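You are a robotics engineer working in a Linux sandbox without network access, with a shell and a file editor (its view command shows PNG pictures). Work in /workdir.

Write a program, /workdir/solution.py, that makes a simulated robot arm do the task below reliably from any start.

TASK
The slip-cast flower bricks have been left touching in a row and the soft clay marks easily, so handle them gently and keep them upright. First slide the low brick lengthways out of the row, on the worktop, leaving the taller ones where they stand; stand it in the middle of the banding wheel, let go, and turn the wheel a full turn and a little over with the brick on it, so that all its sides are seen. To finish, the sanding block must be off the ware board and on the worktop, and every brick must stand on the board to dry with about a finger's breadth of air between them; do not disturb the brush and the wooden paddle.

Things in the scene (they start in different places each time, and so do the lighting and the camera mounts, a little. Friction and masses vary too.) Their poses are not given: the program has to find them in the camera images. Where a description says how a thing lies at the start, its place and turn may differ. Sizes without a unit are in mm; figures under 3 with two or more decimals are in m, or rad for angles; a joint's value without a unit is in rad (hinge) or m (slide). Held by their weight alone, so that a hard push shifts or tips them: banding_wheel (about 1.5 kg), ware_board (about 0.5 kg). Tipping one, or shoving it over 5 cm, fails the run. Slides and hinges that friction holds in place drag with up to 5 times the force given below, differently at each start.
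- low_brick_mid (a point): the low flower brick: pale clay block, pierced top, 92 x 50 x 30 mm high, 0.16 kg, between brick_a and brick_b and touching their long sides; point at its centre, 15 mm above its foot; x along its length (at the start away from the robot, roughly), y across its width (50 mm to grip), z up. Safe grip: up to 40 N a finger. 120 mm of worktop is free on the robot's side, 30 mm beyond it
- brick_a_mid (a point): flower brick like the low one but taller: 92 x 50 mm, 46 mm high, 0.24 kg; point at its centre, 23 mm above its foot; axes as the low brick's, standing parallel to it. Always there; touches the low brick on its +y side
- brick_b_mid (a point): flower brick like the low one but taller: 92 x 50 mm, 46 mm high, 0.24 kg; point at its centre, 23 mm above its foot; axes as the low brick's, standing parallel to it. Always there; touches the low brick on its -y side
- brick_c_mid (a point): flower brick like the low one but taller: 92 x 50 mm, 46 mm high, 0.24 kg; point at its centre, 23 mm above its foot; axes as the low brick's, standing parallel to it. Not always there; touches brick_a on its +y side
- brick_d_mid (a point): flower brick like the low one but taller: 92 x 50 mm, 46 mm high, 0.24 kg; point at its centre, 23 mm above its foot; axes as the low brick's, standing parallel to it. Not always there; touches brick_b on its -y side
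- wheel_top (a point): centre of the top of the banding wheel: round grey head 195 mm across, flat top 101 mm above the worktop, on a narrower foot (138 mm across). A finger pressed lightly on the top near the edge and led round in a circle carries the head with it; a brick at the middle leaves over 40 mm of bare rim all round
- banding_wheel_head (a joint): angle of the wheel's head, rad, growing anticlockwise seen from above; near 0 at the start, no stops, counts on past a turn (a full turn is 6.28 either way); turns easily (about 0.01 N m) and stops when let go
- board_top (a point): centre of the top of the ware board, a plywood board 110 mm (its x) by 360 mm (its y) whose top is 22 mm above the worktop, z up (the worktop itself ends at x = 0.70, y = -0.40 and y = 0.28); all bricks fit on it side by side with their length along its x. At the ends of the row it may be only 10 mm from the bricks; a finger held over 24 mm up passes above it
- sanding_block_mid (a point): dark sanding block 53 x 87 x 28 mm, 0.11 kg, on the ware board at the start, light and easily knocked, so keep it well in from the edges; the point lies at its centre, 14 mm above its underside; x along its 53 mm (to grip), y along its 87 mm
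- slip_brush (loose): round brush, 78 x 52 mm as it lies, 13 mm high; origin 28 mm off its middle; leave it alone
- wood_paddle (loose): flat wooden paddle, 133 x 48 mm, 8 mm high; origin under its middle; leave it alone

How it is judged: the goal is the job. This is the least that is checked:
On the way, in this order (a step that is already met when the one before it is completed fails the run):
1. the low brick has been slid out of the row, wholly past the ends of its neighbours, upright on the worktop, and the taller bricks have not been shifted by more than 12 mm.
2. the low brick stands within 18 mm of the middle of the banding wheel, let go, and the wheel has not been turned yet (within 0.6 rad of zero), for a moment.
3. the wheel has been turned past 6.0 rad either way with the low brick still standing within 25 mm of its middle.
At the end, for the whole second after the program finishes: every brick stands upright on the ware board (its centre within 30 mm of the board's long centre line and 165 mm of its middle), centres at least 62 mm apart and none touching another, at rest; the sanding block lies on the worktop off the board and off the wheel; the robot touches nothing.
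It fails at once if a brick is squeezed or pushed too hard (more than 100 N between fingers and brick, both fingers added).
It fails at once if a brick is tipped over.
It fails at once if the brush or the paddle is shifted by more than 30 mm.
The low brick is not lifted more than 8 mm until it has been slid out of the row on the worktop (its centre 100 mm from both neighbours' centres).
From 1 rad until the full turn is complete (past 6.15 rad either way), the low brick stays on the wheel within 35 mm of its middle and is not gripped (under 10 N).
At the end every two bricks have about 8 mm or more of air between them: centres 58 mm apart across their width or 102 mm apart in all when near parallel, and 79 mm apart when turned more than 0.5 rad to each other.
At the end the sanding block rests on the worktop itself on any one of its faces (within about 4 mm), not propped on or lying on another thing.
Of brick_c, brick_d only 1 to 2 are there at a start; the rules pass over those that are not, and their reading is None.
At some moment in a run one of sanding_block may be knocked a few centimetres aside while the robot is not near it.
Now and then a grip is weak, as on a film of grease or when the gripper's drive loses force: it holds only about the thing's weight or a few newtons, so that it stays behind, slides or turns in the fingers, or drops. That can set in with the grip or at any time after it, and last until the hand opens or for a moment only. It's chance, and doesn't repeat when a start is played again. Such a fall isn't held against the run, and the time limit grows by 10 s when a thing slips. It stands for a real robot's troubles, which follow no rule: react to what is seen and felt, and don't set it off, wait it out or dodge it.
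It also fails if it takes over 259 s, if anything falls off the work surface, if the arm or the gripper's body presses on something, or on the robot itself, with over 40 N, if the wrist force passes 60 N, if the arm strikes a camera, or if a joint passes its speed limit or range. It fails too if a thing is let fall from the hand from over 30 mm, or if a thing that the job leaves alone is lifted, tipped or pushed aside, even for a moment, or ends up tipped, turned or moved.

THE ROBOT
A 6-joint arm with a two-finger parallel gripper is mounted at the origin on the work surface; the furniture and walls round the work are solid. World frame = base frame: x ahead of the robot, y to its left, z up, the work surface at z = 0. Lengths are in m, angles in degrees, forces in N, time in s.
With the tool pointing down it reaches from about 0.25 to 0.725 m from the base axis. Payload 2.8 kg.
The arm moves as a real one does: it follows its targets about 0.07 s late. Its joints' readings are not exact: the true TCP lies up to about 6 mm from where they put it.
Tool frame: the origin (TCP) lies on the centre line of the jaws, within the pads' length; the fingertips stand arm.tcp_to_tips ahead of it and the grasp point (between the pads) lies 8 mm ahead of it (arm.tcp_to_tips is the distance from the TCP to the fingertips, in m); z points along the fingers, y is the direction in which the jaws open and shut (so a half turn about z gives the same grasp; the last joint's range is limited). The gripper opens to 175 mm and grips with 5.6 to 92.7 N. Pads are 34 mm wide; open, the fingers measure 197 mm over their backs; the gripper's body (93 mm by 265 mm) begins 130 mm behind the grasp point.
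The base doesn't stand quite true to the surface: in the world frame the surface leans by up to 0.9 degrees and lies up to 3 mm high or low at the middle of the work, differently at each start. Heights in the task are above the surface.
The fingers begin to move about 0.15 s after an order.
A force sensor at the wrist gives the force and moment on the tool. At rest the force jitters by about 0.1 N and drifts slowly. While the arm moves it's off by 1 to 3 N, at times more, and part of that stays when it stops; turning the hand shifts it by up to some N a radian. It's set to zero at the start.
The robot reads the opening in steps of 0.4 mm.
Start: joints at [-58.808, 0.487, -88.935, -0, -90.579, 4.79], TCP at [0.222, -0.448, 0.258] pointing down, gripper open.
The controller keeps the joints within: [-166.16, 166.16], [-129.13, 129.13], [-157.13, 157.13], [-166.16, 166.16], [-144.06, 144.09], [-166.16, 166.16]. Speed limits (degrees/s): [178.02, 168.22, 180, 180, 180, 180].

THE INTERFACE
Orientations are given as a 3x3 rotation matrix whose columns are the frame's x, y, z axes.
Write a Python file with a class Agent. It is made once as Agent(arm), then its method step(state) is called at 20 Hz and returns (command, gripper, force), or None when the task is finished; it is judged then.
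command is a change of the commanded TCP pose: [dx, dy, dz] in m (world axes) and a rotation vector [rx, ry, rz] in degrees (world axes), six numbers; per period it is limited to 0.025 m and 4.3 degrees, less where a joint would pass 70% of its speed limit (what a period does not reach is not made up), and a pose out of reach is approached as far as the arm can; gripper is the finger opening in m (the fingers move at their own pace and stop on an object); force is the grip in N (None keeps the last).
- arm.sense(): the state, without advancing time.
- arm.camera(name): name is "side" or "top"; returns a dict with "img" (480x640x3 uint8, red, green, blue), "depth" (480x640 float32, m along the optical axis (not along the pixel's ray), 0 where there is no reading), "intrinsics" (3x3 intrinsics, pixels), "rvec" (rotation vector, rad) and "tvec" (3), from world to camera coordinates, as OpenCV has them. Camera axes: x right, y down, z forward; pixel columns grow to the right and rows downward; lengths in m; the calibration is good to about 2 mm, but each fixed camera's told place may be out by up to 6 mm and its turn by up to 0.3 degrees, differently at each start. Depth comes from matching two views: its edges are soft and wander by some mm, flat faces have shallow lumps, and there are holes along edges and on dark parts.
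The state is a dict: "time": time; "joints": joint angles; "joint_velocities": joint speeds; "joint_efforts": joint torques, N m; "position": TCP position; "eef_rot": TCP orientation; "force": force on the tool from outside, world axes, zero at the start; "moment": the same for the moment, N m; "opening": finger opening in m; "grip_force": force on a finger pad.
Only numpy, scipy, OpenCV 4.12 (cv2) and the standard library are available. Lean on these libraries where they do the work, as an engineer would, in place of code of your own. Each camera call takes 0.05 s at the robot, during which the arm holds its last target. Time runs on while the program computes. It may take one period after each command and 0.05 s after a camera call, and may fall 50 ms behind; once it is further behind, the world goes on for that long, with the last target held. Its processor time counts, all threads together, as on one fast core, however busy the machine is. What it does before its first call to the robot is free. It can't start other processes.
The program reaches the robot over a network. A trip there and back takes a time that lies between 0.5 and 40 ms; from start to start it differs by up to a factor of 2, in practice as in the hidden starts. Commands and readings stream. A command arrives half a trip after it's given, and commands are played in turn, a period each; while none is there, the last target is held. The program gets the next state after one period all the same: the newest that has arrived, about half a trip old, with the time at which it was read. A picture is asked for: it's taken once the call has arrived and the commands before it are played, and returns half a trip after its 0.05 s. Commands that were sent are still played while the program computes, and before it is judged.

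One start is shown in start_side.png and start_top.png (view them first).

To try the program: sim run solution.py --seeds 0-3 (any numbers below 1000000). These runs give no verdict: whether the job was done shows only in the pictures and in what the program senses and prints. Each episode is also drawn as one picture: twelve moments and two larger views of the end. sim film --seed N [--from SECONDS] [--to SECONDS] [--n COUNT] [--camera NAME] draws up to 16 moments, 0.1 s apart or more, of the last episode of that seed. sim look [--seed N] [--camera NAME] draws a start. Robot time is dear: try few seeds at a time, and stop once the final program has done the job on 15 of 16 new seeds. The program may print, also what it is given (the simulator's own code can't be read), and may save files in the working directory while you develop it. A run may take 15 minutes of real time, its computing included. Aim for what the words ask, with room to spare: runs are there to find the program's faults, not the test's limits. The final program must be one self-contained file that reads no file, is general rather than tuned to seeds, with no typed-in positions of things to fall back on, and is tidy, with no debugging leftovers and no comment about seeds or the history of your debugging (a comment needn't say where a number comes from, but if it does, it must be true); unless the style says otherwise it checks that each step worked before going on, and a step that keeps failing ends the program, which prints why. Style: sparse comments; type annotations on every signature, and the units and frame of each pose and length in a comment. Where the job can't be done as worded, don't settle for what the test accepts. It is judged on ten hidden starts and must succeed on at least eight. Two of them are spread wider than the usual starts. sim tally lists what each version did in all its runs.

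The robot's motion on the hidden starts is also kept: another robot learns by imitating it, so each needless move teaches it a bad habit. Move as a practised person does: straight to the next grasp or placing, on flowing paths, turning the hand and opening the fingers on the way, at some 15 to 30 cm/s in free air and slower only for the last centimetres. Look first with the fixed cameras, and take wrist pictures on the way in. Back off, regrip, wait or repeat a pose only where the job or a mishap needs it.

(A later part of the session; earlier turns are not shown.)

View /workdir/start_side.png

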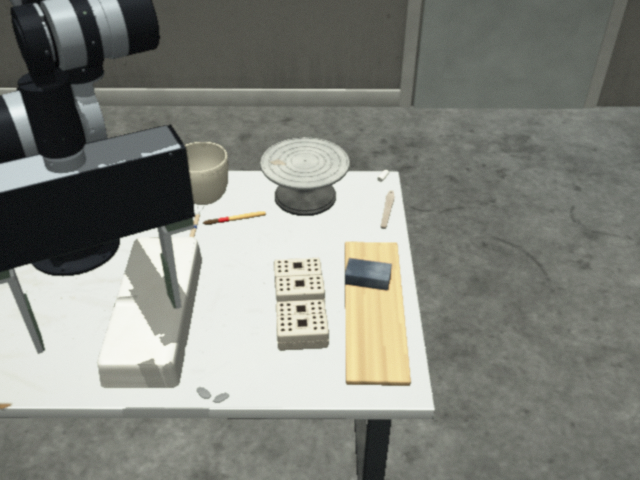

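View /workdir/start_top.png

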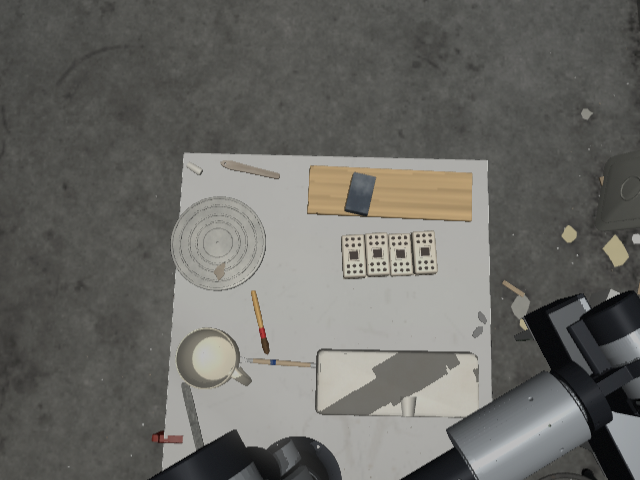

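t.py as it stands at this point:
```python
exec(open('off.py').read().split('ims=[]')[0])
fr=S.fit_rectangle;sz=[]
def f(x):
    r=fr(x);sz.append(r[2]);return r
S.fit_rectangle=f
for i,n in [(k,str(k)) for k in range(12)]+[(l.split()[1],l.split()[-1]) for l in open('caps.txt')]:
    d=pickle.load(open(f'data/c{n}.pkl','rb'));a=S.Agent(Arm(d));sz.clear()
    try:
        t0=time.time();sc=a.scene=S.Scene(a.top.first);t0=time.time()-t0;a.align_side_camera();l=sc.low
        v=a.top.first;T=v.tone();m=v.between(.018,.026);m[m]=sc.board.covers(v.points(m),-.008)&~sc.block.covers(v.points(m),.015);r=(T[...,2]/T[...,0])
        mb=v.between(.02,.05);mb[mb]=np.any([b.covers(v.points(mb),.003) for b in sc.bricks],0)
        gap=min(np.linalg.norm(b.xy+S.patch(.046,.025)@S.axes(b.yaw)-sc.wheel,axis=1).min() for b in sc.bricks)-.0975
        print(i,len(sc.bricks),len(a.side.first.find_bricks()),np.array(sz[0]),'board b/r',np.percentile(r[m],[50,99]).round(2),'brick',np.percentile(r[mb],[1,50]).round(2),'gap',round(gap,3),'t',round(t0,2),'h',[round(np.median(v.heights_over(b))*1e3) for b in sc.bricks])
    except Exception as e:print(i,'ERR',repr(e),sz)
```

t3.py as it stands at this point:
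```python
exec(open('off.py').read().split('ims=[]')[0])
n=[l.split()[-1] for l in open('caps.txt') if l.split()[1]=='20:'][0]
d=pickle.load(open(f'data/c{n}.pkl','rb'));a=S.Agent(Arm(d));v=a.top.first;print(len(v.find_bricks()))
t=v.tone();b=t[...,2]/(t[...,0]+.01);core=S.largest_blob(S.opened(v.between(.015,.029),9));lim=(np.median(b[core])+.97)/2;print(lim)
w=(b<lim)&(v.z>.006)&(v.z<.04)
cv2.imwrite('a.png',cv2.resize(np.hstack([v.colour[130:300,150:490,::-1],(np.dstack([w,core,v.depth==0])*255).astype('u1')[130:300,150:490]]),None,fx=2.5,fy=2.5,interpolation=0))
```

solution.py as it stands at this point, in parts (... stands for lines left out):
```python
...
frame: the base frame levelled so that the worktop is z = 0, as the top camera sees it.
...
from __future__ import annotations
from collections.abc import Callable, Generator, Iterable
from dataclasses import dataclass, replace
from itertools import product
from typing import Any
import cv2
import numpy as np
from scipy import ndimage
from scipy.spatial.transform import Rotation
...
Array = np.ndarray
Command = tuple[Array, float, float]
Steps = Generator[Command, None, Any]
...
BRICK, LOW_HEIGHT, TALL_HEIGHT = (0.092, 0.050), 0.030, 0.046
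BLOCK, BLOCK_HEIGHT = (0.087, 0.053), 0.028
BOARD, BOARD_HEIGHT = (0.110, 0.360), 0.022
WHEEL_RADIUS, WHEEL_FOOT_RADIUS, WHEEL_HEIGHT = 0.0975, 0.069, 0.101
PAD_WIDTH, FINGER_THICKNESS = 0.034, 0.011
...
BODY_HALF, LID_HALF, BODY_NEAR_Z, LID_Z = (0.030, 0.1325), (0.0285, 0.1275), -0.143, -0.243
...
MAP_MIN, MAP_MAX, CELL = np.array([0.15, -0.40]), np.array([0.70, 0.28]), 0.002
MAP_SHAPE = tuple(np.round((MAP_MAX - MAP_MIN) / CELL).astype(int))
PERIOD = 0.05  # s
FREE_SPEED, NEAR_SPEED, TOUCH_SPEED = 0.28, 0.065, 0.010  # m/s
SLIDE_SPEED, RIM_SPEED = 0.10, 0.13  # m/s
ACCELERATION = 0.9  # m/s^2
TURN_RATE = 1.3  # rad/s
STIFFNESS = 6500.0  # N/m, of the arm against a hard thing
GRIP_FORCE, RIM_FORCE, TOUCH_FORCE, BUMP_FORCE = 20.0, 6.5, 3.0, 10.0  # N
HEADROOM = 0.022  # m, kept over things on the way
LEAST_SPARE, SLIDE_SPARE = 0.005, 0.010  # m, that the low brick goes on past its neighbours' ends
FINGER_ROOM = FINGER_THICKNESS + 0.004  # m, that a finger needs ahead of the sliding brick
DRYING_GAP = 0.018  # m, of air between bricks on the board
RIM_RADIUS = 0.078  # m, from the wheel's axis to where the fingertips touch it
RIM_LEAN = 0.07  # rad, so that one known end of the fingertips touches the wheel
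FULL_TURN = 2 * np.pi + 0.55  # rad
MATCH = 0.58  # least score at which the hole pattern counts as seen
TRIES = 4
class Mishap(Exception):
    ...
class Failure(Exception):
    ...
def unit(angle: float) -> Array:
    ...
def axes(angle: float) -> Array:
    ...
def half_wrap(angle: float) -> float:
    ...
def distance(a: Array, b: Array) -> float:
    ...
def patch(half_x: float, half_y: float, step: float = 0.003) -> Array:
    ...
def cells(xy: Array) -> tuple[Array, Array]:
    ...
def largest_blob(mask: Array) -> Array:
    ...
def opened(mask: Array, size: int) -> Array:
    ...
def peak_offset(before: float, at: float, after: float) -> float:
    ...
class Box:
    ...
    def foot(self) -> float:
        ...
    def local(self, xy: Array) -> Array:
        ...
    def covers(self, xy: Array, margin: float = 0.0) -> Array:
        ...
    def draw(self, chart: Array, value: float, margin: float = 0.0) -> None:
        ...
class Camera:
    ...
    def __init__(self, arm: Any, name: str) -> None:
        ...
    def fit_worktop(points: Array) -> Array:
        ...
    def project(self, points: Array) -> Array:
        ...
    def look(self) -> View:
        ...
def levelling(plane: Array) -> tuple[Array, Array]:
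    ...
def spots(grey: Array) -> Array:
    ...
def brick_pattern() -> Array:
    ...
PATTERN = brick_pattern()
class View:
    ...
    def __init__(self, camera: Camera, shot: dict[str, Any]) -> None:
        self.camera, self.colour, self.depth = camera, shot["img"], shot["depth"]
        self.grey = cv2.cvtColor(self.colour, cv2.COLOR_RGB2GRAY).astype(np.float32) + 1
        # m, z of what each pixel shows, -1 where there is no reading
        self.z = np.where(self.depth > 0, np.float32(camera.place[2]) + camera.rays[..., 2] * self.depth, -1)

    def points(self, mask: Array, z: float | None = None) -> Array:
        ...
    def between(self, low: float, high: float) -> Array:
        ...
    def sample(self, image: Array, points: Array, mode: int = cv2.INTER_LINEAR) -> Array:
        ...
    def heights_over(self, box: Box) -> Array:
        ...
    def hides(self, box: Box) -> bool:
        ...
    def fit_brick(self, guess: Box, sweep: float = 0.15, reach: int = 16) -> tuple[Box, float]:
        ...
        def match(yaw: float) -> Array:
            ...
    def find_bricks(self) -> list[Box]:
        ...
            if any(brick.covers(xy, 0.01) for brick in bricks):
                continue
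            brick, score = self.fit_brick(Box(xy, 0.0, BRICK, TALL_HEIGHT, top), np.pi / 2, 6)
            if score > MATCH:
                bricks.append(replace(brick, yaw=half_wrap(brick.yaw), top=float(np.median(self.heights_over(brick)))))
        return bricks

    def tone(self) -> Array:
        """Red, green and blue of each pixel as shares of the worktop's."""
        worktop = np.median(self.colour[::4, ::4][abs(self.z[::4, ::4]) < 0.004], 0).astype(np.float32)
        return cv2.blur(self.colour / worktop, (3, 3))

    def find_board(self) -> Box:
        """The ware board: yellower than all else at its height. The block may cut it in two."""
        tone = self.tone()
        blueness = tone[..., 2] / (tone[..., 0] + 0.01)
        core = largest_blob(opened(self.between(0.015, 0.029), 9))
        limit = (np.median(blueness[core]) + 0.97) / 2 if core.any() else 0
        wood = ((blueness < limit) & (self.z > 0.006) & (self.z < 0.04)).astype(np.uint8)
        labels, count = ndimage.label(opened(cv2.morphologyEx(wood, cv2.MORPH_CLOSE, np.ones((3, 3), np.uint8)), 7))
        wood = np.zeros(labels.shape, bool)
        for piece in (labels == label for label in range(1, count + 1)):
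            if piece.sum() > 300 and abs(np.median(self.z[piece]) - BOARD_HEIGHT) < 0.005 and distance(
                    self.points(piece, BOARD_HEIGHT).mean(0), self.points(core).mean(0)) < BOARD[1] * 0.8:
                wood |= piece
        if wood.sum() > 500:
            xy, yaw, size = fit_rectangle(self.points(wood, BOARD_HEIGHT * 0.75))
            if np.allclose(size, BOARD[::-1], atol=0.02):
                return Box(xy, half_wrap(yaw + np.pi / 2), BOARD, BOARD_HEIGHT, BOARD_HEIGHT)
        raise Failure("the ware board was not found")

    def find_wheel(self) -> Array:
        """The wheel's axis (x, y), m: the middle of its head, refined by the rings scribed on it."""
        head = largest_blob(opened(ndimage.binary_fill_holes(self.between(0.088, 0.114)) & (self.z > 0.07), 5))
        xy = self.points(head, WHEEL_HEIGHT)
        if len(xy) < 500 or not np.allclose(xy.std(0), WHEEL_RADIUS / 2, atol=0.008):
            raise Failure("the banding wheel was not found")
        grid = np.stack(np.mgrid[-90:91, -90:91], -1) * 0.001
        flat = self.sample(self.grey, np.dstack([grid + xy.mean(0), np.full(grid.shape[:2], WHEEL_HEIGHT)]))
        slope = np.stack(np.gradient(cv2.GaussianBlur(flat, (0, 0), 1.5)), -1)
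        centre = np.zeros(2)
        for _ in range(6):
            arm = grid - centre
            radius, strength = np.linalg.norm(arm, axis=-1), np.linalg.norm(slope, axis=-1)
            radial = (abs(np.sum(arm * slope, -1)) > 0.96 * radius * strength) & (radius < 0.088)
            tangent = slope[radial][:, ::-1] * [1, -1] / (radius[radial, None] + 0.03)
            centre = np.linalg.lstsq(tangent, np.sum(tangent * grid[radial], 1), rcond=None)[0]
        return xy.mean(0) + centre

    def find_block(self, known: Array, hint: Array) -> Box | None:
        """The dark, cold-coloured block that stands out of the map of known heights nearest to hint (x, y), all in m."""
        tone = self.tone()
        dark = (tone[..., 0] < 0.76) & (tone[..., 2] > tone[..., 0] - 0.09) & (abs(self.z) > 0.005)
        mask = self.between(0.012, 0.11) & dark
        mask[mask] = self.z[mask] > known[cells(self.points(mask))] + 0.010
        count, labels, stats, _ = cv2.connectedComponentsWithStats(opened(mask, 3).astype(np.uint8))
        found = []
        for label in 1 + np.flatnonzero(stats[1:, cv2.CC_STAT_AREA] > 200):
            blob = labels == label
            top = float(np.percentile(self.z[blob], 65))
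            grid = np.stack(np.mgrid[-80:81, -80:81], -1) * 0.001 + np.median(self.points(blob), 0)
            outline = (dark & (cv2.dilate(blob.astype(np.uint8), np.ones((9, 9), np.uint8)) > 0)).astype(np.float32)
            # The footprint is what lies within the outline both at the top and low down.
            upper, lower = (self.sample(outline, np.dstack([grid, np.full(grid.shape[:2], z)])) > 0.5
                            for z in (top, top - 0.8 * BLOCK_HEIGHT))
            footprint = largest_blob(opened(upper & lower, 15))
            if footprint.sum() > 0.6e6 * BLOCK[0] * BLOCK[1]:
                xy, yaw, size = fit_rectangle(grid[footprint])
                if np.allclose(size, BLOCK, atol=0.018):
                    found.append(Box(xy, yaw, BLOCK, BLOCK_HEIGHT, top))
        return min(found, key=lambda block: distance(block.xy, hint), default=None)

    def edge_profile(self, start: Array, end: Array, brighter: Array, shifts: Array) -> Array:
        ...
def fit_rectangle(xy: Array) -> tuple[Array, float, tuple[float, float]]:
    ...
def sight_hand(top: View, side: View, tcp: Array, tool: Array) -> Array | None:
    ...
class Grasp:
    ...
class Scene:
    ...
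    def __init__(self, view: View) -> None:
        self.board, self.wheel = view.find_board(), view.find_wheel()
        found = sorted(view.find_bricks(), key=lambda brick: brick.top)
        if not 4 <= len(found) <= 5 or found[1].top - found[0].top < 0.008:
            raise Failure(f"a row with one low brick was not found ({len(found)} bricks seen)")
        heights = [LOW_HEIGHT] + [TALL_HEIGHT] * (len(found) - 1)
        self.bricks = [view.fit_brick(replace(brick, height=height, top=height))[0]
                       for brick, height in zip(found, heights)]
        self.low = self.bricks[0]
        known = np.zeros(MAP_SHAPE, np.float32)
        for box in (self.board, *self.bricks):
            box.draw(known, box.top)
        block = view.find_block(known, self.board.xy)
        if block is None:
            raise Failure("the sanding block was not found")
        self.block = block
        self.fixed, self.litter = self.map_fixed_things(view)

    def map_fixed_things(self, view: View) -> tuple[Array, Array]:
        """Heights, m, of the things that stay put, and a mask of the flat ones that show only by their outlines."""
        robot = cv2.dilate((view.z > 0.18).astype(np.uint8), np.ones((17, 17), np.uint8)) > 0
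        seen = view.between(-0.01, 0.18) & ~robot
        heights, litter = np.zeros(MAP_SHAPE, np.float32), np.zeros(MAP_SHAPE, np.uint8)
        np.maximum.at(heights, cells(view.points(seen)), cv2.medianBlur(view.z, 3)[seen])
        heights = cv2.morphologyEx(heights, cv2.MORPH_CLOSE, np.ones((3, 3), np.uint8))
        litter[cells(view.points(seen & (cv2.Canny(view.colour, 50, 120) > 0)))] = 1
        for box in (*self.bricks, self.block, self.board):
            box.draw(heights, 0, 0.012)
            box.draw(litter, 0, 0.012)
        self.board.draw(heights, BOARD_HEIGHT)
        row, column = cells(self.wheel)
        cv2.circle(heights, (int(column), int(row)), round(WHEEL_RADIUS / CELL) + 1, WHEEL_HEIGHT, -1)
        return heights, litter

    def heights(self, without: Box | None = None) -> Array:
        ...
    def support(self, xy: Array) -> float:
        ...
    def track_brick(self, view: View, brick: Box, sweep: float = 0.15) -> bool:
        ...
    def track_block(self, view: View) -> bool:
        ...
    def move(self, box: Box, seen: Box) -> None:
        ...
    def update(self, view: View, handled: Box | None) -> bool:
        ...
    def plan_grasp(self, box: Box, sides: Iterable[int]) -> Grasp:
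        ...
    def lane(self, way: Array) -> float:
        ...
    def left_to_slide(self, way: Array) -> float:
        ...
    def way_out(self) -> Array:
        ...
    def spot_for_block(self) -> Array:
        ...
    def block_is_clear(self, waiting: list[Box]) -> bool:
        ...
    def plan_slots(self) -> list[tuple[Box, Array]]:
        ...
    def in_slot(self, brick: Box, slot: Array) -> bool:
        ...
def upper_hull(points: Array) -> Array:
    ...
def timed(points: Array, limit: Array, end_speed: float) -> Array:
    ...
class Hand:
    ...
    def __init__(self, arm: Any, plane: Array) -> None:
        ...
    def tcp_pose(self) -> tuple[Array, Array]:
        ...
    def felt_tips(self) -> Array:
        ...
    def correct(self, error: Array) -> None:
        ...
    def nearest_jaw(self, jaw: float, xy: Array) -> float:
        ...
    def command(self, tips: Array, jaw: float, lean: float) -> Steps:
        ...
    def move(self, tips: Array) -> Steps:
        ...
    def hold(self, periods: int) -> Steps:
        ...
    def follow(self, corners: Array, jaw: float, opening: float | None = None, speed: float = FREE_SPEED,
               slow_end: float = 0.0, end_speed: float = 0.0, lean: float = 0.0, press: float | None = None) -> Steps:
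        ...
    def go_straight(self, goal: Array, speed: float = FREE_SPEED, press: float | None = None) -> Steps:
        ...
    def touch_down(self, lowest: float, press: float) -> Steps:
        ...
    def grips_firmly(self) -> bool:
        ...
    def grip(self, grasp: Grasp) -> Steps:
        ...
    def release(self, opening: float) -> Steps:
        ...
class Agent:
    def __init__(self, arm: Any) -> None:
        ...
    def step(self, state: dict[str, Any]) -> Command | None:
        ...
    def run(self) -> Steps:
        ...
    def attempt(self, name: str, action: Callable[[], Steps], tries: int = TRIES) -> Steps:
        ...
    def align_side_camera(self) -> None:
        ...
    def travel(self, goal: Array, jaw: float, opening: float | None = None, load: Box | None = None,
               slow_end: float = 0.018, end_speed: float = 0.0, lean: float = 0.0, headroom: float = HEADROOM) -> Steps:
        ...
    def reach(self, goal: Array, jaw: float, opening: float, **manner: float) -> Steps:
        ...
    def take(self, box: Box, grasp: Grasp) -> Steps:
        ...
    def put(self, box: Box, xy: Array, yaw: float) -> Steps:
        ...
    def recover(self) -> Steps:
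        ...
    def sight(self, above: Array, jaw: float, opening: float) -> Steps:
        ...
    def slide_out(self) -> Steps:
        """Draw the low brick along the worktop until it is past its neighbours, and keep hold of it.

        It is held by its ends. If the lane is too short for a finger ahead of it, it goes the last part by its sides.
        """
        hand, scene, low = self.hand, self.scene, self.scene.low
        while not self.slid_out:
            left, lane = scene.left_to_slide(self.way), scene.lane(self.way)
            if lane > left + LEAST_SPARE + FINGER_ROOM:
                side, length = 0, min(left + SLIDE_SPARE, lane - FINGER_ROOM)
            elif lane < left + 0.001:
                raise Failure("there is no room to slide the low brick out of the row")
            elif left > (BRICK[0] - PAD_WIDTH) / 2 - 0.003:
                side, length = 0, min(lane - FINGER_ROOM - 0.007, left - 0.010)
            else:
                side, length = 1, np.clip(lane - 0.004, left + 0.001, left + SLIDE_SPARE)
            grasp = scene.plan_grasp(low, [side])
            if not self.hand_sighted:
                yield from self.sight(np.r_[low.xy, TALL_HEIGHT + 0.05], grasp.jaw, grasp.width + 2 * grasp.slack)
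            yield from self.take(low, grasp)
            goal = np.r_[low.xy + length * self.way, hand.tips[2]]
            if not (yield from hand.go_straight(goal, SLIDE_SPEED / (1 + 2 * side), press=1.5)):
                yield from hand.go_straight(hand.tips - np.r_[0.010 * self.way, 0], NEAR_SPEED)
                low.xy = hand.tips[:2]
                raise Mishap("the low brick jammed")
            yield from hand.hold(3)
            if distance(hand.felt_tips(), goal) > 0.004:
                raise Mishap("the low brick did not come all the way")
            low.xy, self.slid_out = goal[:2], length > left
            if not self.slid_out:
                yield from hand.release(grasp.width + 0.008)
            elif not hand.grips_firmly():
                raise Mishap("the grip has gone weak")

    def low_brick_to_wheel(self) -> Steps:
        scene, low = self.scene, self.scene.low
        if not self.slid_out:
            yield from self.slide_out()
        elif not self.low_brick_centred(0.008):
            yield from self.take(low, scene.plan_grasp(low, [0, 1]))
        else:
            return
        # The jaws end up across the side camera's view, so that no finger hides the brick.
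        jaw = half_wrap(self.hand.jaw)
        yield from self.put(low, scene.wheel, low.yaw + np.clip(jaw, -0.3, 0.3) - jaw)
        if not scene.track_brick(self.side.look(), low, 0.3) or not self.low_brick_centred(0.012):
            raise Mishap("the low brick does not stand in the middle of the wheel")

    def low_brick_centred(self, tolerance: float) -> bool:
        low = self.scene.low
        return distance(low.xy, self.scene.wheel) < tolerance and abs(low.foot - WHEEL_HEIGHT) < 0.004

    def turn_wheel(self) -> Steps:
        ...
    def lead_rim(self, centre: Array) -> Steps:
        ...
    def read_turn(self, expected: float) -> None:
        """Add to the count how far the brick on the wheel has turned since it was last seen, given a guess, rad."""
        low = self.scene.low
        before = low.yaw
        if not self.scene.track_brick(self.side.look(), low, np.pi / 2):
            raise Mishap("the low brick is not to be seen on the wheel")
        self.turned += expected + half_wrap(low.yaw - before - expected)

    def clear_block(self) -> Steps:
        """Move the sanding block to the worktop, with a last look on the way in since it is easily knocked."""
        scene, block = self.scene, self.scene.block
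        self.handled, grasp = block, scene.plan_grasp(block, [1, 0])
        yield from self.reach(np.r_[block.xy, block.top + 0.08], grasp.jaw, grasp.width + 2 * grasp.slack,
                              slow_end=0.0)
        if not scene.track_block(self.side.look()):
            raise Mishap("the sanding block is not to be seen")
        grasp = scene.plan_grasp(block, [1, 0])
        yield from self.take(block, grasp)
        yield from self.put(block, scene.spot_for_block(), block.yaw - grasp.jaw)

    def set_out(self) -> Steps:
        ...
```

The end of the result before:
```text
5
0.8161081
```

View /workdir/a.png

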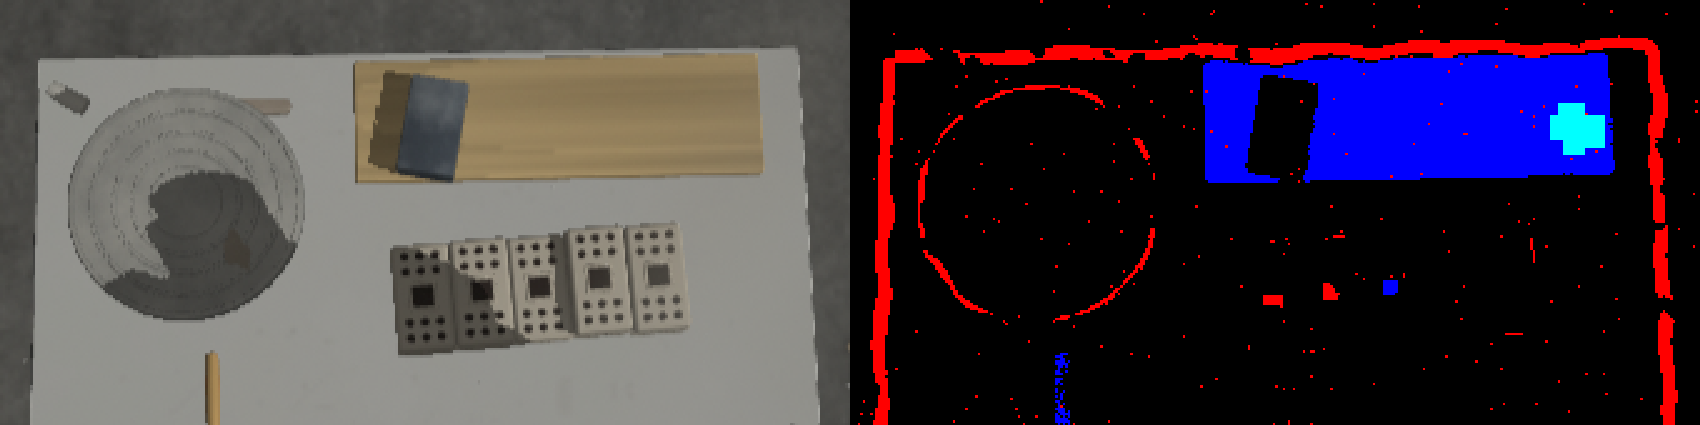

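```bash
cd /workdir; python3 - <<'E'
exec(open('ed.py').read())
rep('''self.camera, self.colour, self.depth = camera, shot["img"], shot["depth"]''','''self.camera, self.colour, self.depth = camera, shot["img"], cv2.medianBlur(shot["depth"], 3)''')
rep("cv2.medianBlur(view.z, 3)[seen]","view.z[seen]")
rep(''' < 0.005 and distance(
                    self.points(piece, BOARD_HEIGHT).mean(0), self.points(core).mean(0)) < BOARD[1] * 0.8:''',''' < 0.005:''')
rep('''        found = sorted(view.find_bricks(), key=lambda brick: brick.top)
''','''        found = sorted(view.find_row(), key=lambda brick: brick.top)
''')
rep('''    def tone(self)''','''    def find_row(self) -> list[Box]:
        """The bricks of the row, counting any that shows only by its height beside another."""
        bricks = self.find_bricks()
        for brick, side in product(list(bricks), (-1, 1)):
            beside = replace(brick, xy=brick.xy + side * BRICK[1] * axes(brick.yaw)[1])
            beside.top = float(np.median(self.heights_over(beside)))
            if LOW_HEIGHT - 0.005 < beside.top < TALL_HEIGHT + 0.005 and not any(b.covers(beside.xy) for b in bricks):
                bricks.append(beside)
        return bricks

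    def tone(self)''')
save()
E
python3 t.py | cut -c1-24 | paste - - - -;rm logs/*; cat solution.py tail.py > dbg.py; sim run dbg.py --seeds 5,16,20,23,48,33
```

```text
0 4 4 [0.3583 0.1106] bo	1 4 4 [0.3585 0.1099] bo	2 5 5 [0.3585 0.1095] bo	3 5 5 [0.3605 0.1096] bo
4 4 4 [0.3597 0.1106] bo	5 5 5 [0.3568 0.1107] bo	6 4 4 [0.3602 0.111 ] bo	7 5 5 [0.3588 0.1106] bo
8 5 5 [0.3582 0.1108] bo	9 5 5 [0.3584 0.1099] bo	10 4 4 [0.3607 0.1106] b	11 4 4 [0.3608 0.1072] b
12: 4 4 [0.3594 0.1103] 	13: 5 5 [0.3591 0.1108] 	14: 4 4 [0.3594 0.1098] 	15: 4 4 [0.3593 0.1098] 
16: 5 5 [0.3592 0.1111] 	17: 4 4 [0.3596 0.1093] 	18: 5 5 [0.3603 0.1115] 	19: 4 4 [0.3603 0.1104] 
20: 5 5 [0.3601 0.11  ] 	21: 4 4 [0.3607 0.1105] 	22: 5 5 [0.3586 0.1113] 	23: 5 5 [0.3594 0.1104] 
24: 4 4 [0.3587 0.1104] 	25: 4 4 [0.3592 0.1089] 	26: 5 5 [0.3564 0.11  ] 	27: 5 5 [0.3595 0.1104] 
28: 4 4 [0.3608 0.1112] 	29: 4 4 [0.3606 0.1102] 	30: 5 5 [0.3591 0.1106] 	31: 5 5 [0.3572 0.1105] 
32: 4 4 [0.3594 0.1105] 	33: 4 4 [0.358  0.1107] 	34: 5 5 [0.3619 0.1119] 	35: 4 4 [0.3587 0.1103] 
36: 4 4 [0.3585 0.1103] 	37: 5 5 [0.3598 0.1106] 	38: 4 4 [0.3599 0.1108] 	39: 5 5 [0.3595 0.1107] 
40: 4 4 [0.3603 0.111 ] 	41: 5 5 [0.3602 0.1114] 	42: 4 4 [0.3578 0.1105] 	43: 4 4 [0.3587 0.1092] 
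44: 5 5 [0.3604 0.1098] 	45: 4 4 [0.3602 0.1106] 	46: 4 4 [0.36   0.1109] 	47: 4 4 [0.3579 0.1099] 
48: 4 4 [0.3591 0.1104] 	49: 5 5 [0.3595 0.1102] 	50: 5 5 [0.3599 0.1094] 	51: 4 4 [0.3589 0.1091] 
seed 5: ran (63.14 s, 0.67 s of it while the program computed)
  peaks (forces smoothed over 0.04 s; joint_speed as a share of its limit): {'wrist_N': 15.53, 'joint_speed': 0.54}
  printed:
    2.66 sight [-0.0054  0.0006  0.003 ]
    4.01 grip op 0.0921 F 20.0 z 0.012 sl 0.012 f [ 0.4 -0.9  0.1]
    7.81 grip op 0.0500 F 20.0 z 0.010 sl 0.012 f [-0.2 -0.4  0.2]
    10.96 touch_down True z 111.2 exp 111.0
    13.44 touch_down True z 97.8 exp 101.0
    14.84 turn exp 1.44 got 1.92 total 1.92 off [5.9757 6.8026]
    18.23 turn exp 4.67 got 4.83 total 6.75 off [ 3.6101 -1.3923]
    20.18   block side True [ 4.6384 -1.5608] 0.05
    21.71 grip op 0.0500 F 19.9 z 0.030 sl 0.012 f [-0.2 -0.5 -0.4]
    24.11 touch_down True z 8.9 exp 8.4
    27.64 grip op 0.0921 F 20.0 z 0.110 sl 0.012 f [-0.6 -1.3 -0.2]
    29.84 touch_down True z 31.2 exp 31.0
    30.14   block side True [ 47.8166 -12.0217] 0.028
    31.93   block side False [0. 0.] 0.028
    31.9 s, trying to set the bricks out to dry: the sanding block is not to be seen.
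    32.41   block side False [0. 0.] 0.028
    34.04   block top True [-2.6627  3.1096] 0.028
    35.67   block side False [0. 0.] 0.028
    35.7 s, trying to set the bricks out to dry: the sanding block is not to be seen.
    36.14   block side True [ 2.7693 -8.512 ] 0.028
    37.95 grip op 0.0852 F 19.9 z 0.010 sl 0.012 f [-0.4 -1.  -0.8]
    40.35 touch_down True z 10.6 exp 10.3
    42.63 grip op 0.0921 F 20.0 z 0.014 sl 0.012 f [0.5 0.3 0.1]
    45.08 touch_down True z 34.9 exp 35.8
    47.92 grip op 0.0921 F 20.0 z 0.014 sl 0.012 f [0.4 0.4 0.2]
    50.07 touch_down True z 34.6 exp 35.8
    50.37   block side False [0. 0.] 0.028
    53.01 grip op 0.0921 F 20.0 z 0.014 sl 0.012 f [ 0.3 -0.4 -0.1]
    55.41 touch_down True z 35.0 exp 35.8
    58.29 grip op 0.0921 F 20.0 z 0.014 sl 0.012 f [ 0.3 -0.5  0.2]
    60.54 touch_down True z 35.6 exp 36.3
    Done: the bricks stand on the ware board.
    final [((1, -136), 0.0), ((1, -67), 0.0), ((1, 0), 0.0), ((1, 70), -0.0), ((1, 137), -0.0)] block [ 0.4931 -0.2802] 0.028
    logs/3_23302.pkl
seed 16: ran (47.44 s, 0.56 s of it while the program computed)
  peaks (forces smoothed over 0.04 s; joint_speed as a share of its limit): {'wrist_N': 14.97, 'joint_speed': 0.52}
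  printed:
    2.52 sight [-0.0063 -0.0033  0.0006]
    3.83 grip op 0.0921 F 20.0 z 0.011 sl 0.012 f [-0.7 -0.1  0.7]
    7.47 touch_down True z 113.3 exp 112.3
    9.56 touch_down True z 101.2 exp 101.0
    10.91 turn exp 1.43 got 1.86 total 1.86 off [0.7256 1.7376]
    14.24 turn exp 4.72 got 4.99 total 6.85 off [ 0.4601 -1.3328]
    17.6 grip op 0.0500 F 20.0 z 0.030 sl 0.012 f [-0.8  1.4  0.5]
    19.95 touch_down True z 9.3 exp 8.4
    20.25   block side True [9.6278 3.152 ] 0.028
    23.1 grip op 0.0921 F 20.0 z 0.110 sl 0.012 f [ 0.2 -0.5  0.7]
    25.5 touch_down True z 30.1 exp 31.0
    25.8   block side True [-8.3406 -1.262 ] 0.028
    28.58 grip op 0.0921 F 20.0 z 0.014 sl 0.012 f [-0.9 -0.2  0.3]
    30.63 touch_down True z 35.2 exp 35.8
       track side [ 0.4663 -0.119 ] True 0.69 hid True
    33.12 grip op 0.0921 F 19.9 z 0.014 sl 0.012 f [-0.6  0.1  0.3]
    34.98 touch_down True z 35.4 exp 35.8
    37.56 grip op 0.0921 F 20.0 z 0.017 sl 0.012 f [-0.3  0.9  1.2]
    39.76 touch_down True z 38.2 exp 38.9
    42.34 grip op 0.0921 F 20.0 z 0.014 sl 0.012 f [-0.8 -0.2  1.3]
    44.79 touch_down True z 35.2 exp 35.8
    Done: the bricks stand on the ware board.
    final [((0, -136), 0.0), ((0, -68), -0.01), ((0, 1), 0.0), ((0, 69), -0.0), ((0, 136), -0.0)] block [ 0.3563 -0.265 ] 0.028
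    logs/1_23010.pkl
seed 20: ran (24.37 s, 1.5 s of it while the program computed)
  peaks (forces smoothed over 0.04 s; joint_speed as a share of its limit): {'wrist_N': 20.19, 'joint_speed': 0.26}
  printed:
    2.54 sight [-0.0042 -0.0039  0.0003]
    3.84 grip op 0.0921 F 20.0 z 0.011 sl 0.012 f [-0.  -0.1  1.4]
    7.69 touch_down True z 112.3 exp 111.6
    9.88 touch_down True z 99.9 exp 101.0
       track side [0.5245 0.1196] False 0.17 hid False
    11.3 s, trying to turn the wheel: the low brick is not to be seen on the wheel.
       track side [0.5245 0.1196] False 0.09 hid False
    13.12 follow BUMP [0.5879 0.1828 0.1275] [-0.0156  0.4823 -0.9296]
    13.1 s, trying to turn the wheel: the fingers bumped into something.
    15.51 touch_down True z 99.6 exp 101.0
       track side [0.5563 0.1154] False 0.03 hid False
    16.9 s, trying to turn the wheel: the low brick is not to be seen on the wheel.
       track side [0.5563 0.1154] False 0.11 hid False
    20.17 touch_down True z 99.4 exp 101.0
    21.5 s, trying to turn the wheel: the low brick is not to be seen on the wheel.
    Stopped: could not turn the wheel in 4 tries.
    final [((-148, -77), 0.06), ((-149, -27), 0.06), ((-157, 75), 0.06), ((-161, 125), 0.06), ((-104, 306), 0.21)] block [ 0.6163 -0.0787] 0.05
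    logs/0_26177.pkl
seed 23: ran (53.77 s, 0.68 s of it while the program computed)
  peaks (forces smoothed over 0.04 s; joint_speed as a share of its limit): {'wrist_N': 15.96, 'joint_speed': 0.5}
  printed:
    2.44 sight [-0.0018 -0.0024  0.0009]
    3.79 grip op 0.0921 F 20.0 z 0.010 sl 0.012 f [-1.  -0.3  1.3]
    5.0 s, trying to stand the low brick on the wheel: the grip has gone weak.
    5.49 touch_down False z 6.9 exp 20.0
    9.03 grip op 0.0500 F 20.0 z 0.011 sl 0.012 f [-0.4  1.9  0.3]
    12.12 touch_down True z 111.2 exp 112.0
    14.46 touch_down True z 98.7 exp 101.0
    15.86 turn exp 1.44 got 1.88 total 1.88 off [-0.5163  2.6727]
    19.29 turn exp 4.7 got 4.94 total 6.82 off [ 0.2441 -2.8147]
    22.7 grip op 0.0500 F 20.0 z 0.030 sl 0.012 f [-0.7  1.   0.2]
    24.7 touch_down True z 9.3 exp 8.4
    27.28 grip op 0.0921 F 20.0 z 0.110 sl 0.012 f [-0.8 -0.9 -0.1]
    29.48 touch_down True z 30.9 exp 31.0
    32.12 grip op 0.0921 F 20.0 z 0.014 sl 0.012 f [-1.5 -1.6  2.3]
    32.5 s, trying to set the bricks out to dry: the load slipped out of the fingers.
    34.51 grip op 0.0921 F 20.0 z 0.014 sl 0.012 f [-1.4 -0.7  2.3]
    36.71 touch_down True z 34.9 exp 35.8
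    39.34 grip op 0.0921 F 20.0 z 0.014 sl 0.012 f [-0.9  0.9  2.8]
    41.34 touch_down True z 35.0 exp 35.8
       track side [0.6031 0.0072] True 0.71 hid True
    44.08 grip op 0.0921 F 20.0 z 0.014 sl 0.012 f [-0.8 -0.5  1.2]
    46.38 touch_down True z 34.9 exp 35.8
    46.67   block side True [-59.3385   0.6137] 0.028
    49.11 grip op 0.0921 F 20.0 z 0.014 sl 0.012 f [-0.7 -0.6  1. ]
    51.21 touch_down True z 35.3 exp 36.1
       track side [0.6031 0.007 ] True 0.64 hid True
    Done: the bricks stand on the ware board.
    final [((0, -136), -0.0), ((-1, -69), 0.0), ((-1, -1), 0.0), ((-1, 67), 0.0), ((-1, 139), -0.0)] block [ 0.4139 -0.0399] 0.028
    logs/2_24704.pkl
seed 48: ran (46.1 s, 0.4 s of it while the program computed)
  peaks (forces smoothed over 0.04 s; joint_speed as a share of its limit): {'wrist_N': 16.43, 'joint_speed': 0.52}
  printed:
    2.36 sight [-0.0012 -0.0027  0.0024]
    3.71 grip op 0.0921 F 20.0 z 0.010 sl 0.012 f [-0.5 -0.1  0.2]
    7.51 grip op 0.0500 F 20.0 z 0.009 sl 0.012 f [-0.3  0.7  0.7]
    11.11 touch_down True z 109.7 exp 110.0
    13.39 touch_down True z 99.9 exp 101.0
    14.74 turn exp 1.4 got 1.85 total 1.85 off [1.6987 3.3026]
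    18.02 turn exp 4.74 got 4.74 total 6.59 off [ 0.6354 -2.2189]
    21.32 grip op 0.0500 F 20.0 z 0.030 sl 0.012 f [ 0.  -0.1 -0.1]
    23.48 touch_down True z 10.4 exp 8.4
    23.77   block side False [0. 0.] 0.028
    26.81 grip op 0.0921 F 20.0 z 0.110 sl 0.012 f [-0.7  0.9  0.1]
    29.16 touch_down True z 30.4 exp 31.0
    31.69 grip op 0.0921 F 20.0 z 0.016 sl 0.012 f [-0.9  0.  -0.4]
    33.69 touch_down True z 37.4 exp 38.4
    36.42 grip op 0.0921 F 20.0 z 0.014 sl 0.012 f [-1.   0.7  0.5]
    38.73 touch_down True z 34.7 exp 35.8
    41.46 grip op 0.0921 F 20.0 z 0.014 sl 0.012 f [-0.8  0.9  0.5]
    43.56 touch_down True z 34.7 exp 35.8
    Done: the bricks stand on the ware board.
    final [((1, -103), -0.0), ((0, -35), -0.0), ((0, 34), 0.0), ((0, 103), -0.0)] block [ 0.3715 -0.0313] 0.028
    logs/4_25134.pkl
seed 33: ran (45.1 s, 0.38 s of it while the program computed)
  peaks (forces smoothed over 0.04 s; joint_speed as a share of its limit): {'wrist_N': 16.3, 'joint_speed': 0.43}
  printed:
    2.64 sight [-0.0024  0.      0.0024]
    3.99 grip op 0.0921 F 20.0 z 0.009 sl 0.012 f [-0.4  0.3  1.3]
    7.69 touch_down True z 110.4 exp 110.2
    9.82 touch_down True z 100.8 exp 101.0
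    11.22 turn exp 1.45 got 2.02 total 2.02 off [2.5614 1.374 ]
    14.39 turn exp 4.57 got 4.7 total 6.72 off [ 0.3195 -1.9483]
    14.39   block top True [55.0157 -8.89  ] 0.05
    18.02 grip op 0.0508 F 19.6 z 0.030 sl 0.012 f [-0.4 -0.2 -0.7]
    18.4 s, trying to set the bricks out to dry: the load slipped out of the fingers.
    19.07   block side True [-0.2002  6.4875] 0.05
    19.59   block side True [ 1.7654 -5.9034] 0.05
    21.12 grip op 0.0504 F 19.8 z 0.030 sl 0.012 f [ 0.  -0.3 -0.2]
    23.37 touch_down True z 9.7 exp 8.4
    23.67   block side True [ 8.8488 -0.3734] 0.028
    26.6 grip op 0.0921 F 20.0 z 0.110 sl 0.012 f [-0.2 -0.6  0.6]
    28.9 touch_down True z 30.5 exp 31.0
    29.2   block side True [-8.4946  1.8937] 0.028
    31.38 grip op 0.0921 F 20.0 z 0.014 sl 0.012 f [-0.6 -0.3  1. ]
    33.28 touch_down True z 35.3 exp 35.8
    36.02 grip op 0.0921 F 20.0 z 0.014 sl 0.012 f [-0.3 -1.   1.2]
    38.17 touch_down True z 35.4 exp 35.8
    40.8 grip op 0.0921 F 20.0 z 0.015 sl 0.012 f [-1.1 -0.5  2.3]
    42.55 touch_down True z 40.4 exp 37.2
    Done: the bricks stand on the ware board.
    final [((-1, -102), -0.0), ((-1, -33), -0.0), ((-1, 36), -0.0), ((-1, 104), -0.0)] block [ 0.3793 -0.272 ] 0.028
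    logs/5_26019.pkl
seed 5 drawn, picture: /workdir/pics/film_70_5.png
seed 16 drawn, picture: /workdir/pics/film_70_16.png
seed 20 drawn, picture: /workdir/pics/film_70_20.png
seed 23 drawn, picture: /workdir/pics/film_70_23.png
seed 33 drawn, picture: /workdir/pics/film_70_33.png
seed 48 drawn, picture: /workdir/pics/film_70_48.png
6 run
```

```bash
cd /workdir; python3 - <<'E'
import pickle,glob,cv2,numpy as np
L=pickle.load(open('logs/0_26177.pkl','rb'))
V=[v for v in L['views'] if v[1]=='side' and v[0]>5][:5];print([v[0] for v in V])
r=[np.hstack([cv2.resize(v[2]['img'][105:225,250:410,::-1],None,fx=2.3,fy=2.3,interpolation=2) for v in V])]
L=pickle.load(open('logs/3_23302.pkl','rb'))
V=[v for v in L['views'] if v[1]=='side' and v[0]>30][:5];print([v[0] for v in V])
r.append(np.hstack([cv2.resize(v[2]['img'][240:420,200:440,::-1],(368,276),interpolation=2) for v in V]))
cv2.imwrite('a.png',np.vstack(r))
E
sim film --seed 20 --from 9.5 --to 13 --n 16 --camera side
```

View /workdir/a.png

```text
[7.99, 11.28, 12.21, 13.88, 16.86]
[30.14, 31.93, 32.41, 35.67, 36.14]
picture: /workdir/pics/part_1_20.png
```

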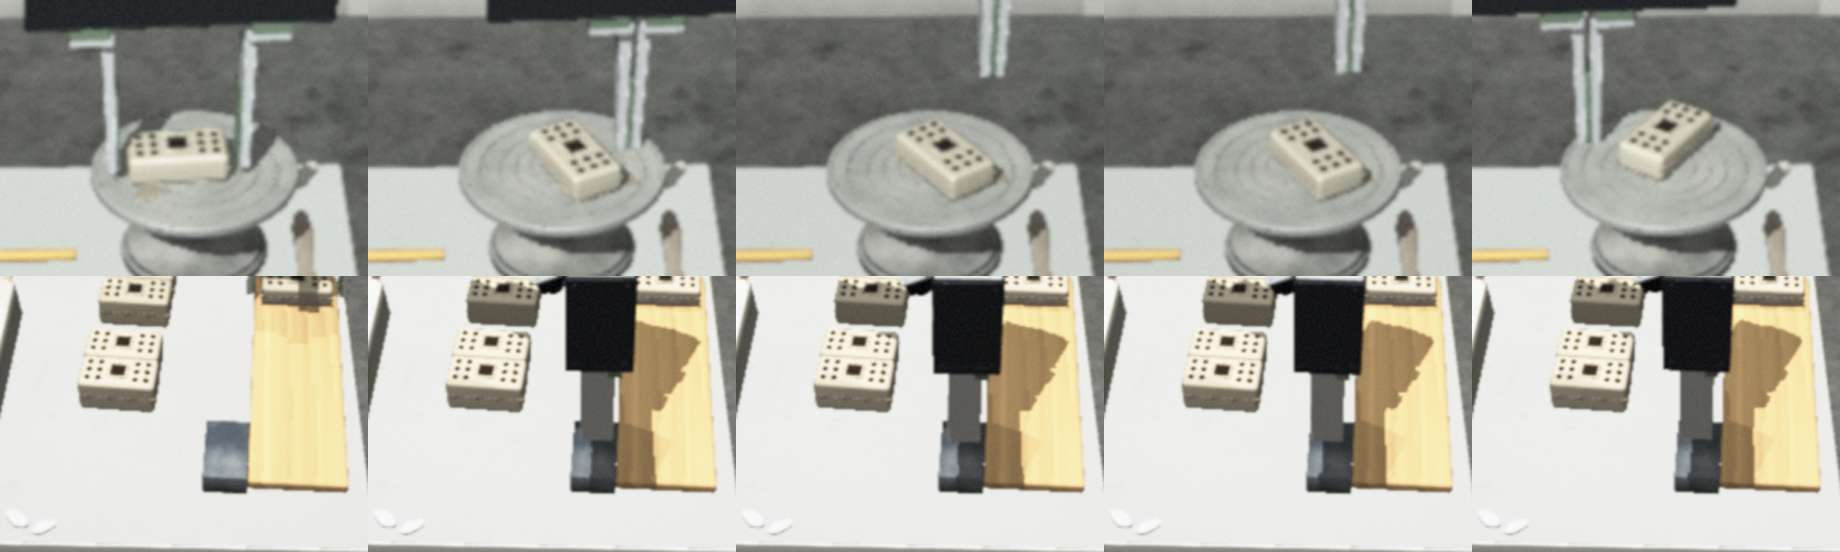

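```bash
cd /workdir; cat > t4.py <<'E'
exec(open('off.py').read().split('ims=[]')[0])
from scipy import ndimage
R=[]
for i,n in [(k,str(k)) for k in range(12)]+[(l.split()[1],l.split()[-1]) for l in open('caps.txt')]:
    d=pickle.load(open(f'data/c{n}.pkl','rb'));a=S.Agent(Arm(d));v=a.top.first
    r=v.find_wheel();o=[]
    for lo in(.088,.07):
        head=S.largest_blob(S.opened(ndimage.binary_fill_holes(v.between(lo,.114))&(v.z>.06),5));o.append(v.points(head,.101).mean(0))
    # ring contrast search
    g=np.stack(np.mgrid[-100:101,-100:101],-1)*.001+o[0];f=v.sample(v.grey,np.dstack([g,np.full((201,201),.101)]))
    f=f/cv2.morphologyEx(f,cv2.MORPH_CLOSE,np.ones((7,7),'u1'))
    C=np.mgrid[-6:7,-6:7].reshape(2,-1).T;sc=[cv2.warpPolar(f,(90,120),(100.+c[1],100.+c[0]),90,cv2.INTER_LINEAR).mean(0)[15:].var() for c in C]
    q=o[0]+C[np.argmax(sc)]*.001
    R.append(np.r_[o[0]-q,o[1]-q,r-q]*1e3)
R=np.array(R);print(R.mean(0),R.std(0),abs(R).max(0),sep='\n')
E
python3 t4.py
```

```text
[-0.7885 -0.5962 -0.7523 -0.7012  0.0004 -0.0366]
[0.7927 0.966  0.6605 0.9602 1.9852 1.161 ]
[ 2.      3.      2.308   2.8087 13.5052  4.8163]
```

```bash
cd /workdir; python3 - <<'E'
exec(open('ed.py').read())
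sect("    def find_wheel","    def find_block",'''    def find_wheel(self) -> Array:
        """The middle (x, y), m, of the wheel's head."""
        head = largest_blob(opened(ndimage.binary_fill_holes(self.between(0.075, 0.114)) & (self.z > 0.06), 5))
        xy = self.points(head, WHEEL_HEIGHT)
        if len(xy) < 500 or not np.allclose(xy.std(0), WHEEL_RADIUS / 2, atol=0.006):
            raise Failure("the banding wheel was not found")
        return xy.mean(0)

''')
rep('''            if not self.slid_out:
                yield from hand.release(grasp.width + 0.008)
            elif not hand.grips_firmly():
                raise Mishap("the grip has gone weak")
''','''            if not self.slid_out:
                yield from hand.release(grasp.width + 0.008)
            elif not hand.grips_firmly():
                yield from hand.release(grasp.width + 0.006)
                raise Mishap("the grip has gone weak")
''')
sect('''        low = self.scene.low
        before = low.yaw''',"        self.turned +=",'''        scene, low = self.scene, self.scene.low
        before, view = low.yaw, self.side.look()
        if not (scene.track_brick(view, low, np.pi / 2) or scene.update(view, low)):
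            raise Mishap("the low brick is not to be seen on the wheel")
''')
sect("        self.handled, grasp = block","        yield from self.take(block",'''        if self.handled is not block:
            self.handled, grasp = block, scene.plan_grasp(block, [1, 0])
            above = np.r_[block.xy, block.top + 1.2 * (grasp.width + 0.02)]  # m, where the fingers do not hide it
            yield from self.reach(above, grasp.jaw, grasp.width + 2 * grasp.slack, slow_end=0.0)
            if not scene.track_block(self.side.look()):
                raise Mishap("the sanding block is not to be seen")
        grasp = scene.plan_grasp(block, [1, 0])
''')
save()
E
cat > drop.py <<'E'

_B=Agent
class Agent(_B):
    n=0;was=False;left=0
    def step(s,st):
        r=_B.step(s,st)
        if r is None:return r
        h=s.hand.held is not None
        if h and not s.was:
            s.n+=1;s.p0=s.hand.tips.copy();s.rng=np.random.default_rng(int(s.top.place[0]*1e5)+s.n);s.d=s.rng.uniform(.02,.25 if s.n<4 else .12) if s.rng.random()<.4 and s.n<9 else 9
        s.was=h
        if h and s.slid_out and distance(s.hand.tips,s.p0)>s.d:
            s.d=9;s.left=3;s.w=st['opening'];print(_t(),'INDUCED DROP at',s.hand.tips,s.handled.height)
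        if s.left:
            s.left-=1;return r[0],s.w+.003,r[2]
        return r
E
rm logs/*; cat solution.py tail.py drop.py > dbg2.py; sim run dbg2.py --seeds 20,13,19,27,31,39 | grep -v -E "grip op|touch_down True|turn exp"
```

```text
seed 20: ran (26.93 s, 0.47 s of it while the program computed)
  peaks (forces smoothed over 0.04 s; joint_speed as a share of its limit): {'wrist_N': 13.6, 'joint_speed': 0.49}
  printed:
    2.52 sight [-0.0042 -0.0039  0.0003]
    5.12 INDUCED DROP at [ 0.3735 -0.1749  0.0119] 0.03
    5.6 s, trying to stand the low brick on the wheel: the load slipped out of the fingers.
    20.77 INDUCED DROP at [ 0.5545 -0.0579  0.0763] 0.028
    21.2 s, trying to set the bricks out to dry: the load slipped out of the fingers.
    22.07   block side True [-84.8697  84.8132] 0.028
    22.1 s, trying to set the bricks out to dry: there is no room for the fingers.
    22.6 s, trying to set the bricks out to dry: there is no room for the fingers.
    23.0 s, trying to set the bricks out to dry: there is no room for the fingers.
    23.5 s, trying to set the bricks out to dry: there is no room for the fingers.
    24.0 s, trying to set the bricks out to dry: there is no room for the fingers.
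    24.5 s, trying to set the bricks out to dry: there is no room for the fingers.
    25.0 s, trying to set the bricks out to dry: there is no room for the fingers.
    Stopped: could not set the bricks out to dry in 8 tries.
    final [((-148, -77), 0.06), ((-149, -27), 0.06), ((-158, 75), 0.07), ((-164, 125), 0.09), ((-86, 310), 0.68)] block [0.5309 0.0037] 0.028
    logs/0_26177.pkl
seed 13: stopped at 49.37 s: the force at the wrist passed 60 N (49.37 s, 1.02 s of it while the program computed)
  peaks (forces smoothed over 0.04 s; joint_speed as a share of its limit): {'wrist_N': 65.41, 'joint_speed': 0.51}
  printed:
    2.62 sight [0.0018 0.0018 0.0027]
    21.37   block side True [7.3648 8.0272] 0.028
    27.0   block side True [-7.0805 -7.5869] 0.028
       track side [ 0.4351 -0.0439] True 0.65 hid True
       track side [0.431  0.0052] True 0.6 hid True
    34.91 INDUCED DROP at [ 0.5627 -0.1902  0.0578] 0.046
    35.36 follow BUMP [ 0.6008 -0.2033  0.0536] [-10.6515   2.3382  34.021 ]
       track side [0.4311 0.0049] True 0.69 hid True
    43.52 INDUCED DROP at [ 0.495  -0.0222  0.0799] 0.046
    43.9 s, trying to set the bricks out to dry: the load slipped out of the fingers.
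       track side [0.4309 0.0047] False 0.11 hid False
    46.8 s, trying to set the bricks out to dry: the fingers took no firm hold.
       track side [ 0.5279 -0.1023] False -0.08 hid False
seed 19: ran (42.02 s, 0.68 s of it while the program computed)
  peaks (forces smoothed over 0.04 s; joint_speed as a share of its limit): {'wrist_N': 13.83, 'joint_speed': 0.49}
  printed:
    2.7 sight [ 0.0009  0.0084 -0.0021]
    14.92   block top True [48.3195 34.0512] 0.05
    20.95   block side True [4.7097 0.2274] 0.028
    25.73   block side True [-3.7094  2.1903] 0.028
       track side [ 0.4886 -0.08  ] True 0.72 hid True
       track side [ 0.6303 -0.0471] True 0.7 hid True
    Done: the bricks stand on the ware board.
    final [((1, -102), -0.0), ((0, -34), 0.0), ((0, 35), -0.0), ((0, 103), 0.01)] block [0.4032 0.0147] 0.028
    logs/1_23879.pkl
seed 27: ran (54.32 s, 0.77 s of it while the program computed)
  peaks (forces smoothed over 0.04 s; joint_speed as a share of its limit): {'wrist_N': 32.6, 'joint_speed': 0.55}
  printed:
    2.78 sight [ 0.0009 -0.0009  0.0015]
    5.43 INDUCED DROP at [ 0.3853 -0.1047  0.0111] 0.03
    5.9 s, trying to stand the low brick on the wheel: the load slipped out of the fingers.
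       track side [ 0.4868 -0.1554] True 0.6 hid True
    27.2 s, trying to set the bricks out to dry: the load slipped out of the fingers.
    34.9 s, trying to set the bricks out to dry: the load slipped out of the fingers.
       track side [0.6291 0.0196] True 0.69 hid True
    37.62 INDUCED DROP at [ 0.5711 -0.2351  0.0679] 0.046
    38.08 follow BUMP [ 0.6167 -0.2512  0.0569] [-10.9166   3.133   33.5674]
       track side [ 0.4875 -0.002 ] True 0.59 hid True
       track side [0.6293 0.0196] True 0.59 hid True
    Done: the bricks stand on the ware board.
    final [((-5, -139), 0.01), ((-1, -68), -0.0), ((-1, 0), -0.0), ((0, 69), 0.0), ((0, 135), 0.01)] block [ 0.3674 -0.2759] 0.028
    logs/3_24642.pkl
seed 31: ran (25.6 s, 0.78 s of it while the program computed)
  peaks (forces smoothed over 0.04 s; joint_speed as a share of its limit): {'wrist_N': 13.78, 'joint_speed': 0.45}
  printed:
    2.4 sight [0.0033 0.0036 0.0033]
    6.25 INDUCED DROP at [ 0.4525 -0.0221  0.1346] 0.03
    6.7 s, trying to stand the low brick on the wheel: the load slipped out of the fingers.
       track side [ 0.3748 -0.2171] False 0.15 hid False
    21.39 INDUCED DROP at [ 0.5495 -0.1259  0.0764] 0.028
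    21.8 s, trying to set the bricks out to dry: the load slipped out of the fingers.
    22.39   block side False [0. 0.] 0.05
    23.98   block top False [0. 0.] 0.05
    23.98   block side False [0. 0.] 0.05
    23.98   block top False [0. 0.] 0.05
    Stopped: a brick or the sanding block is not to be seen upright anywhere.
    final [((-129, -150), 0.26), ((-144, -103), 0.26), ((-172, -6), 0.25), ((-182, 44), 0.27), ((-149, 209), 0.84)] block [ 0.6292 -0.0606] 0.05
    logs/2_23443.pkl
seed 39: ran (63.97 s, 2.27 s of it while the program computed)
  peaks (forces smoothed over 0.04 s; joint_speed as a share of its limit): {'wrist_N': 40.62, 'joint_speed': 0.5}
  printed:
    2.59 sight [-0.0009 -0.0006  0.0003]
    20.99   block side True [8.5461 1.0733] 0.028
    24.88 INDUCED DROP at [ 0.6095 -0.0117  0.1126] 0.03
    25.3 s, trying to set the bricks out to dry: the load slipped out of the fingers.
       track side [0.5572 0.1162] False 0.24 hid False
    26.18   block side True [-7.7748 -0.5061] 0.028
    37.43 INDUCED DROP at [ 0.5187 -0.2038  0.0575] 0.046
    37.8 s, trying to set the bricks out to dry: the load slipped out of the fingers.
       track side [ 0.6229 -0.0463] True 0.65 hid True
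       track side [ 0.4718 -0.1843] False 0.14 hid False
       track top [ 0.4718 -0.1843] False 0.06 hid False
    40.94   block top True [-0.9355  7.842 ] 0.028
    43.7 s, trying to set the bricks out to dry: the fingers closed on something of the wrong size.
       track side [ 0.5343 -0.2203] True 0.61 hid False
       track side [ 0.4493 -0.0862] True 0.71 hid True
    44.86   block side True [ 0.9448 -9.2874] 0.028
    46.78 INDUCED DROP at [ 0.606  -0.2425  0.0595] 0.046
    47.2 s, trying to set the bricks out to dry: the load slipped out of the fingers.
       track side [ 0.6228 -0.0462] True 0.72 hid True
       track side [ 0.5343 -0.2203] False 0.26 hid False
    Done: the bricks stand on the ware board.
    final [((3, -137), 0.01), ((-1, -67), -0.0), ((-1, 0), -0.0), ((-1, 68), -0.0), ((-1, 135), 0.01)] block [ 0.36   -0.2779] 0.028
    logs/4_24881.pkl
seed 13 drawn, picture: /workdir/pics/film_76_13.png
seed 19 drawn, picture: /workdir/pics/film_76_19.png
seed 20 drawn, picture: /workdir/pics/film_76_20.png
seed 27 drawn, picture: /workdir/pics/film_76_27.png
seed 31 drawn, picture: /workdir/pics/film_76_31.png
seed 39 drawn, picture: /workdir/pics/film_76_39.png
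6 run
```

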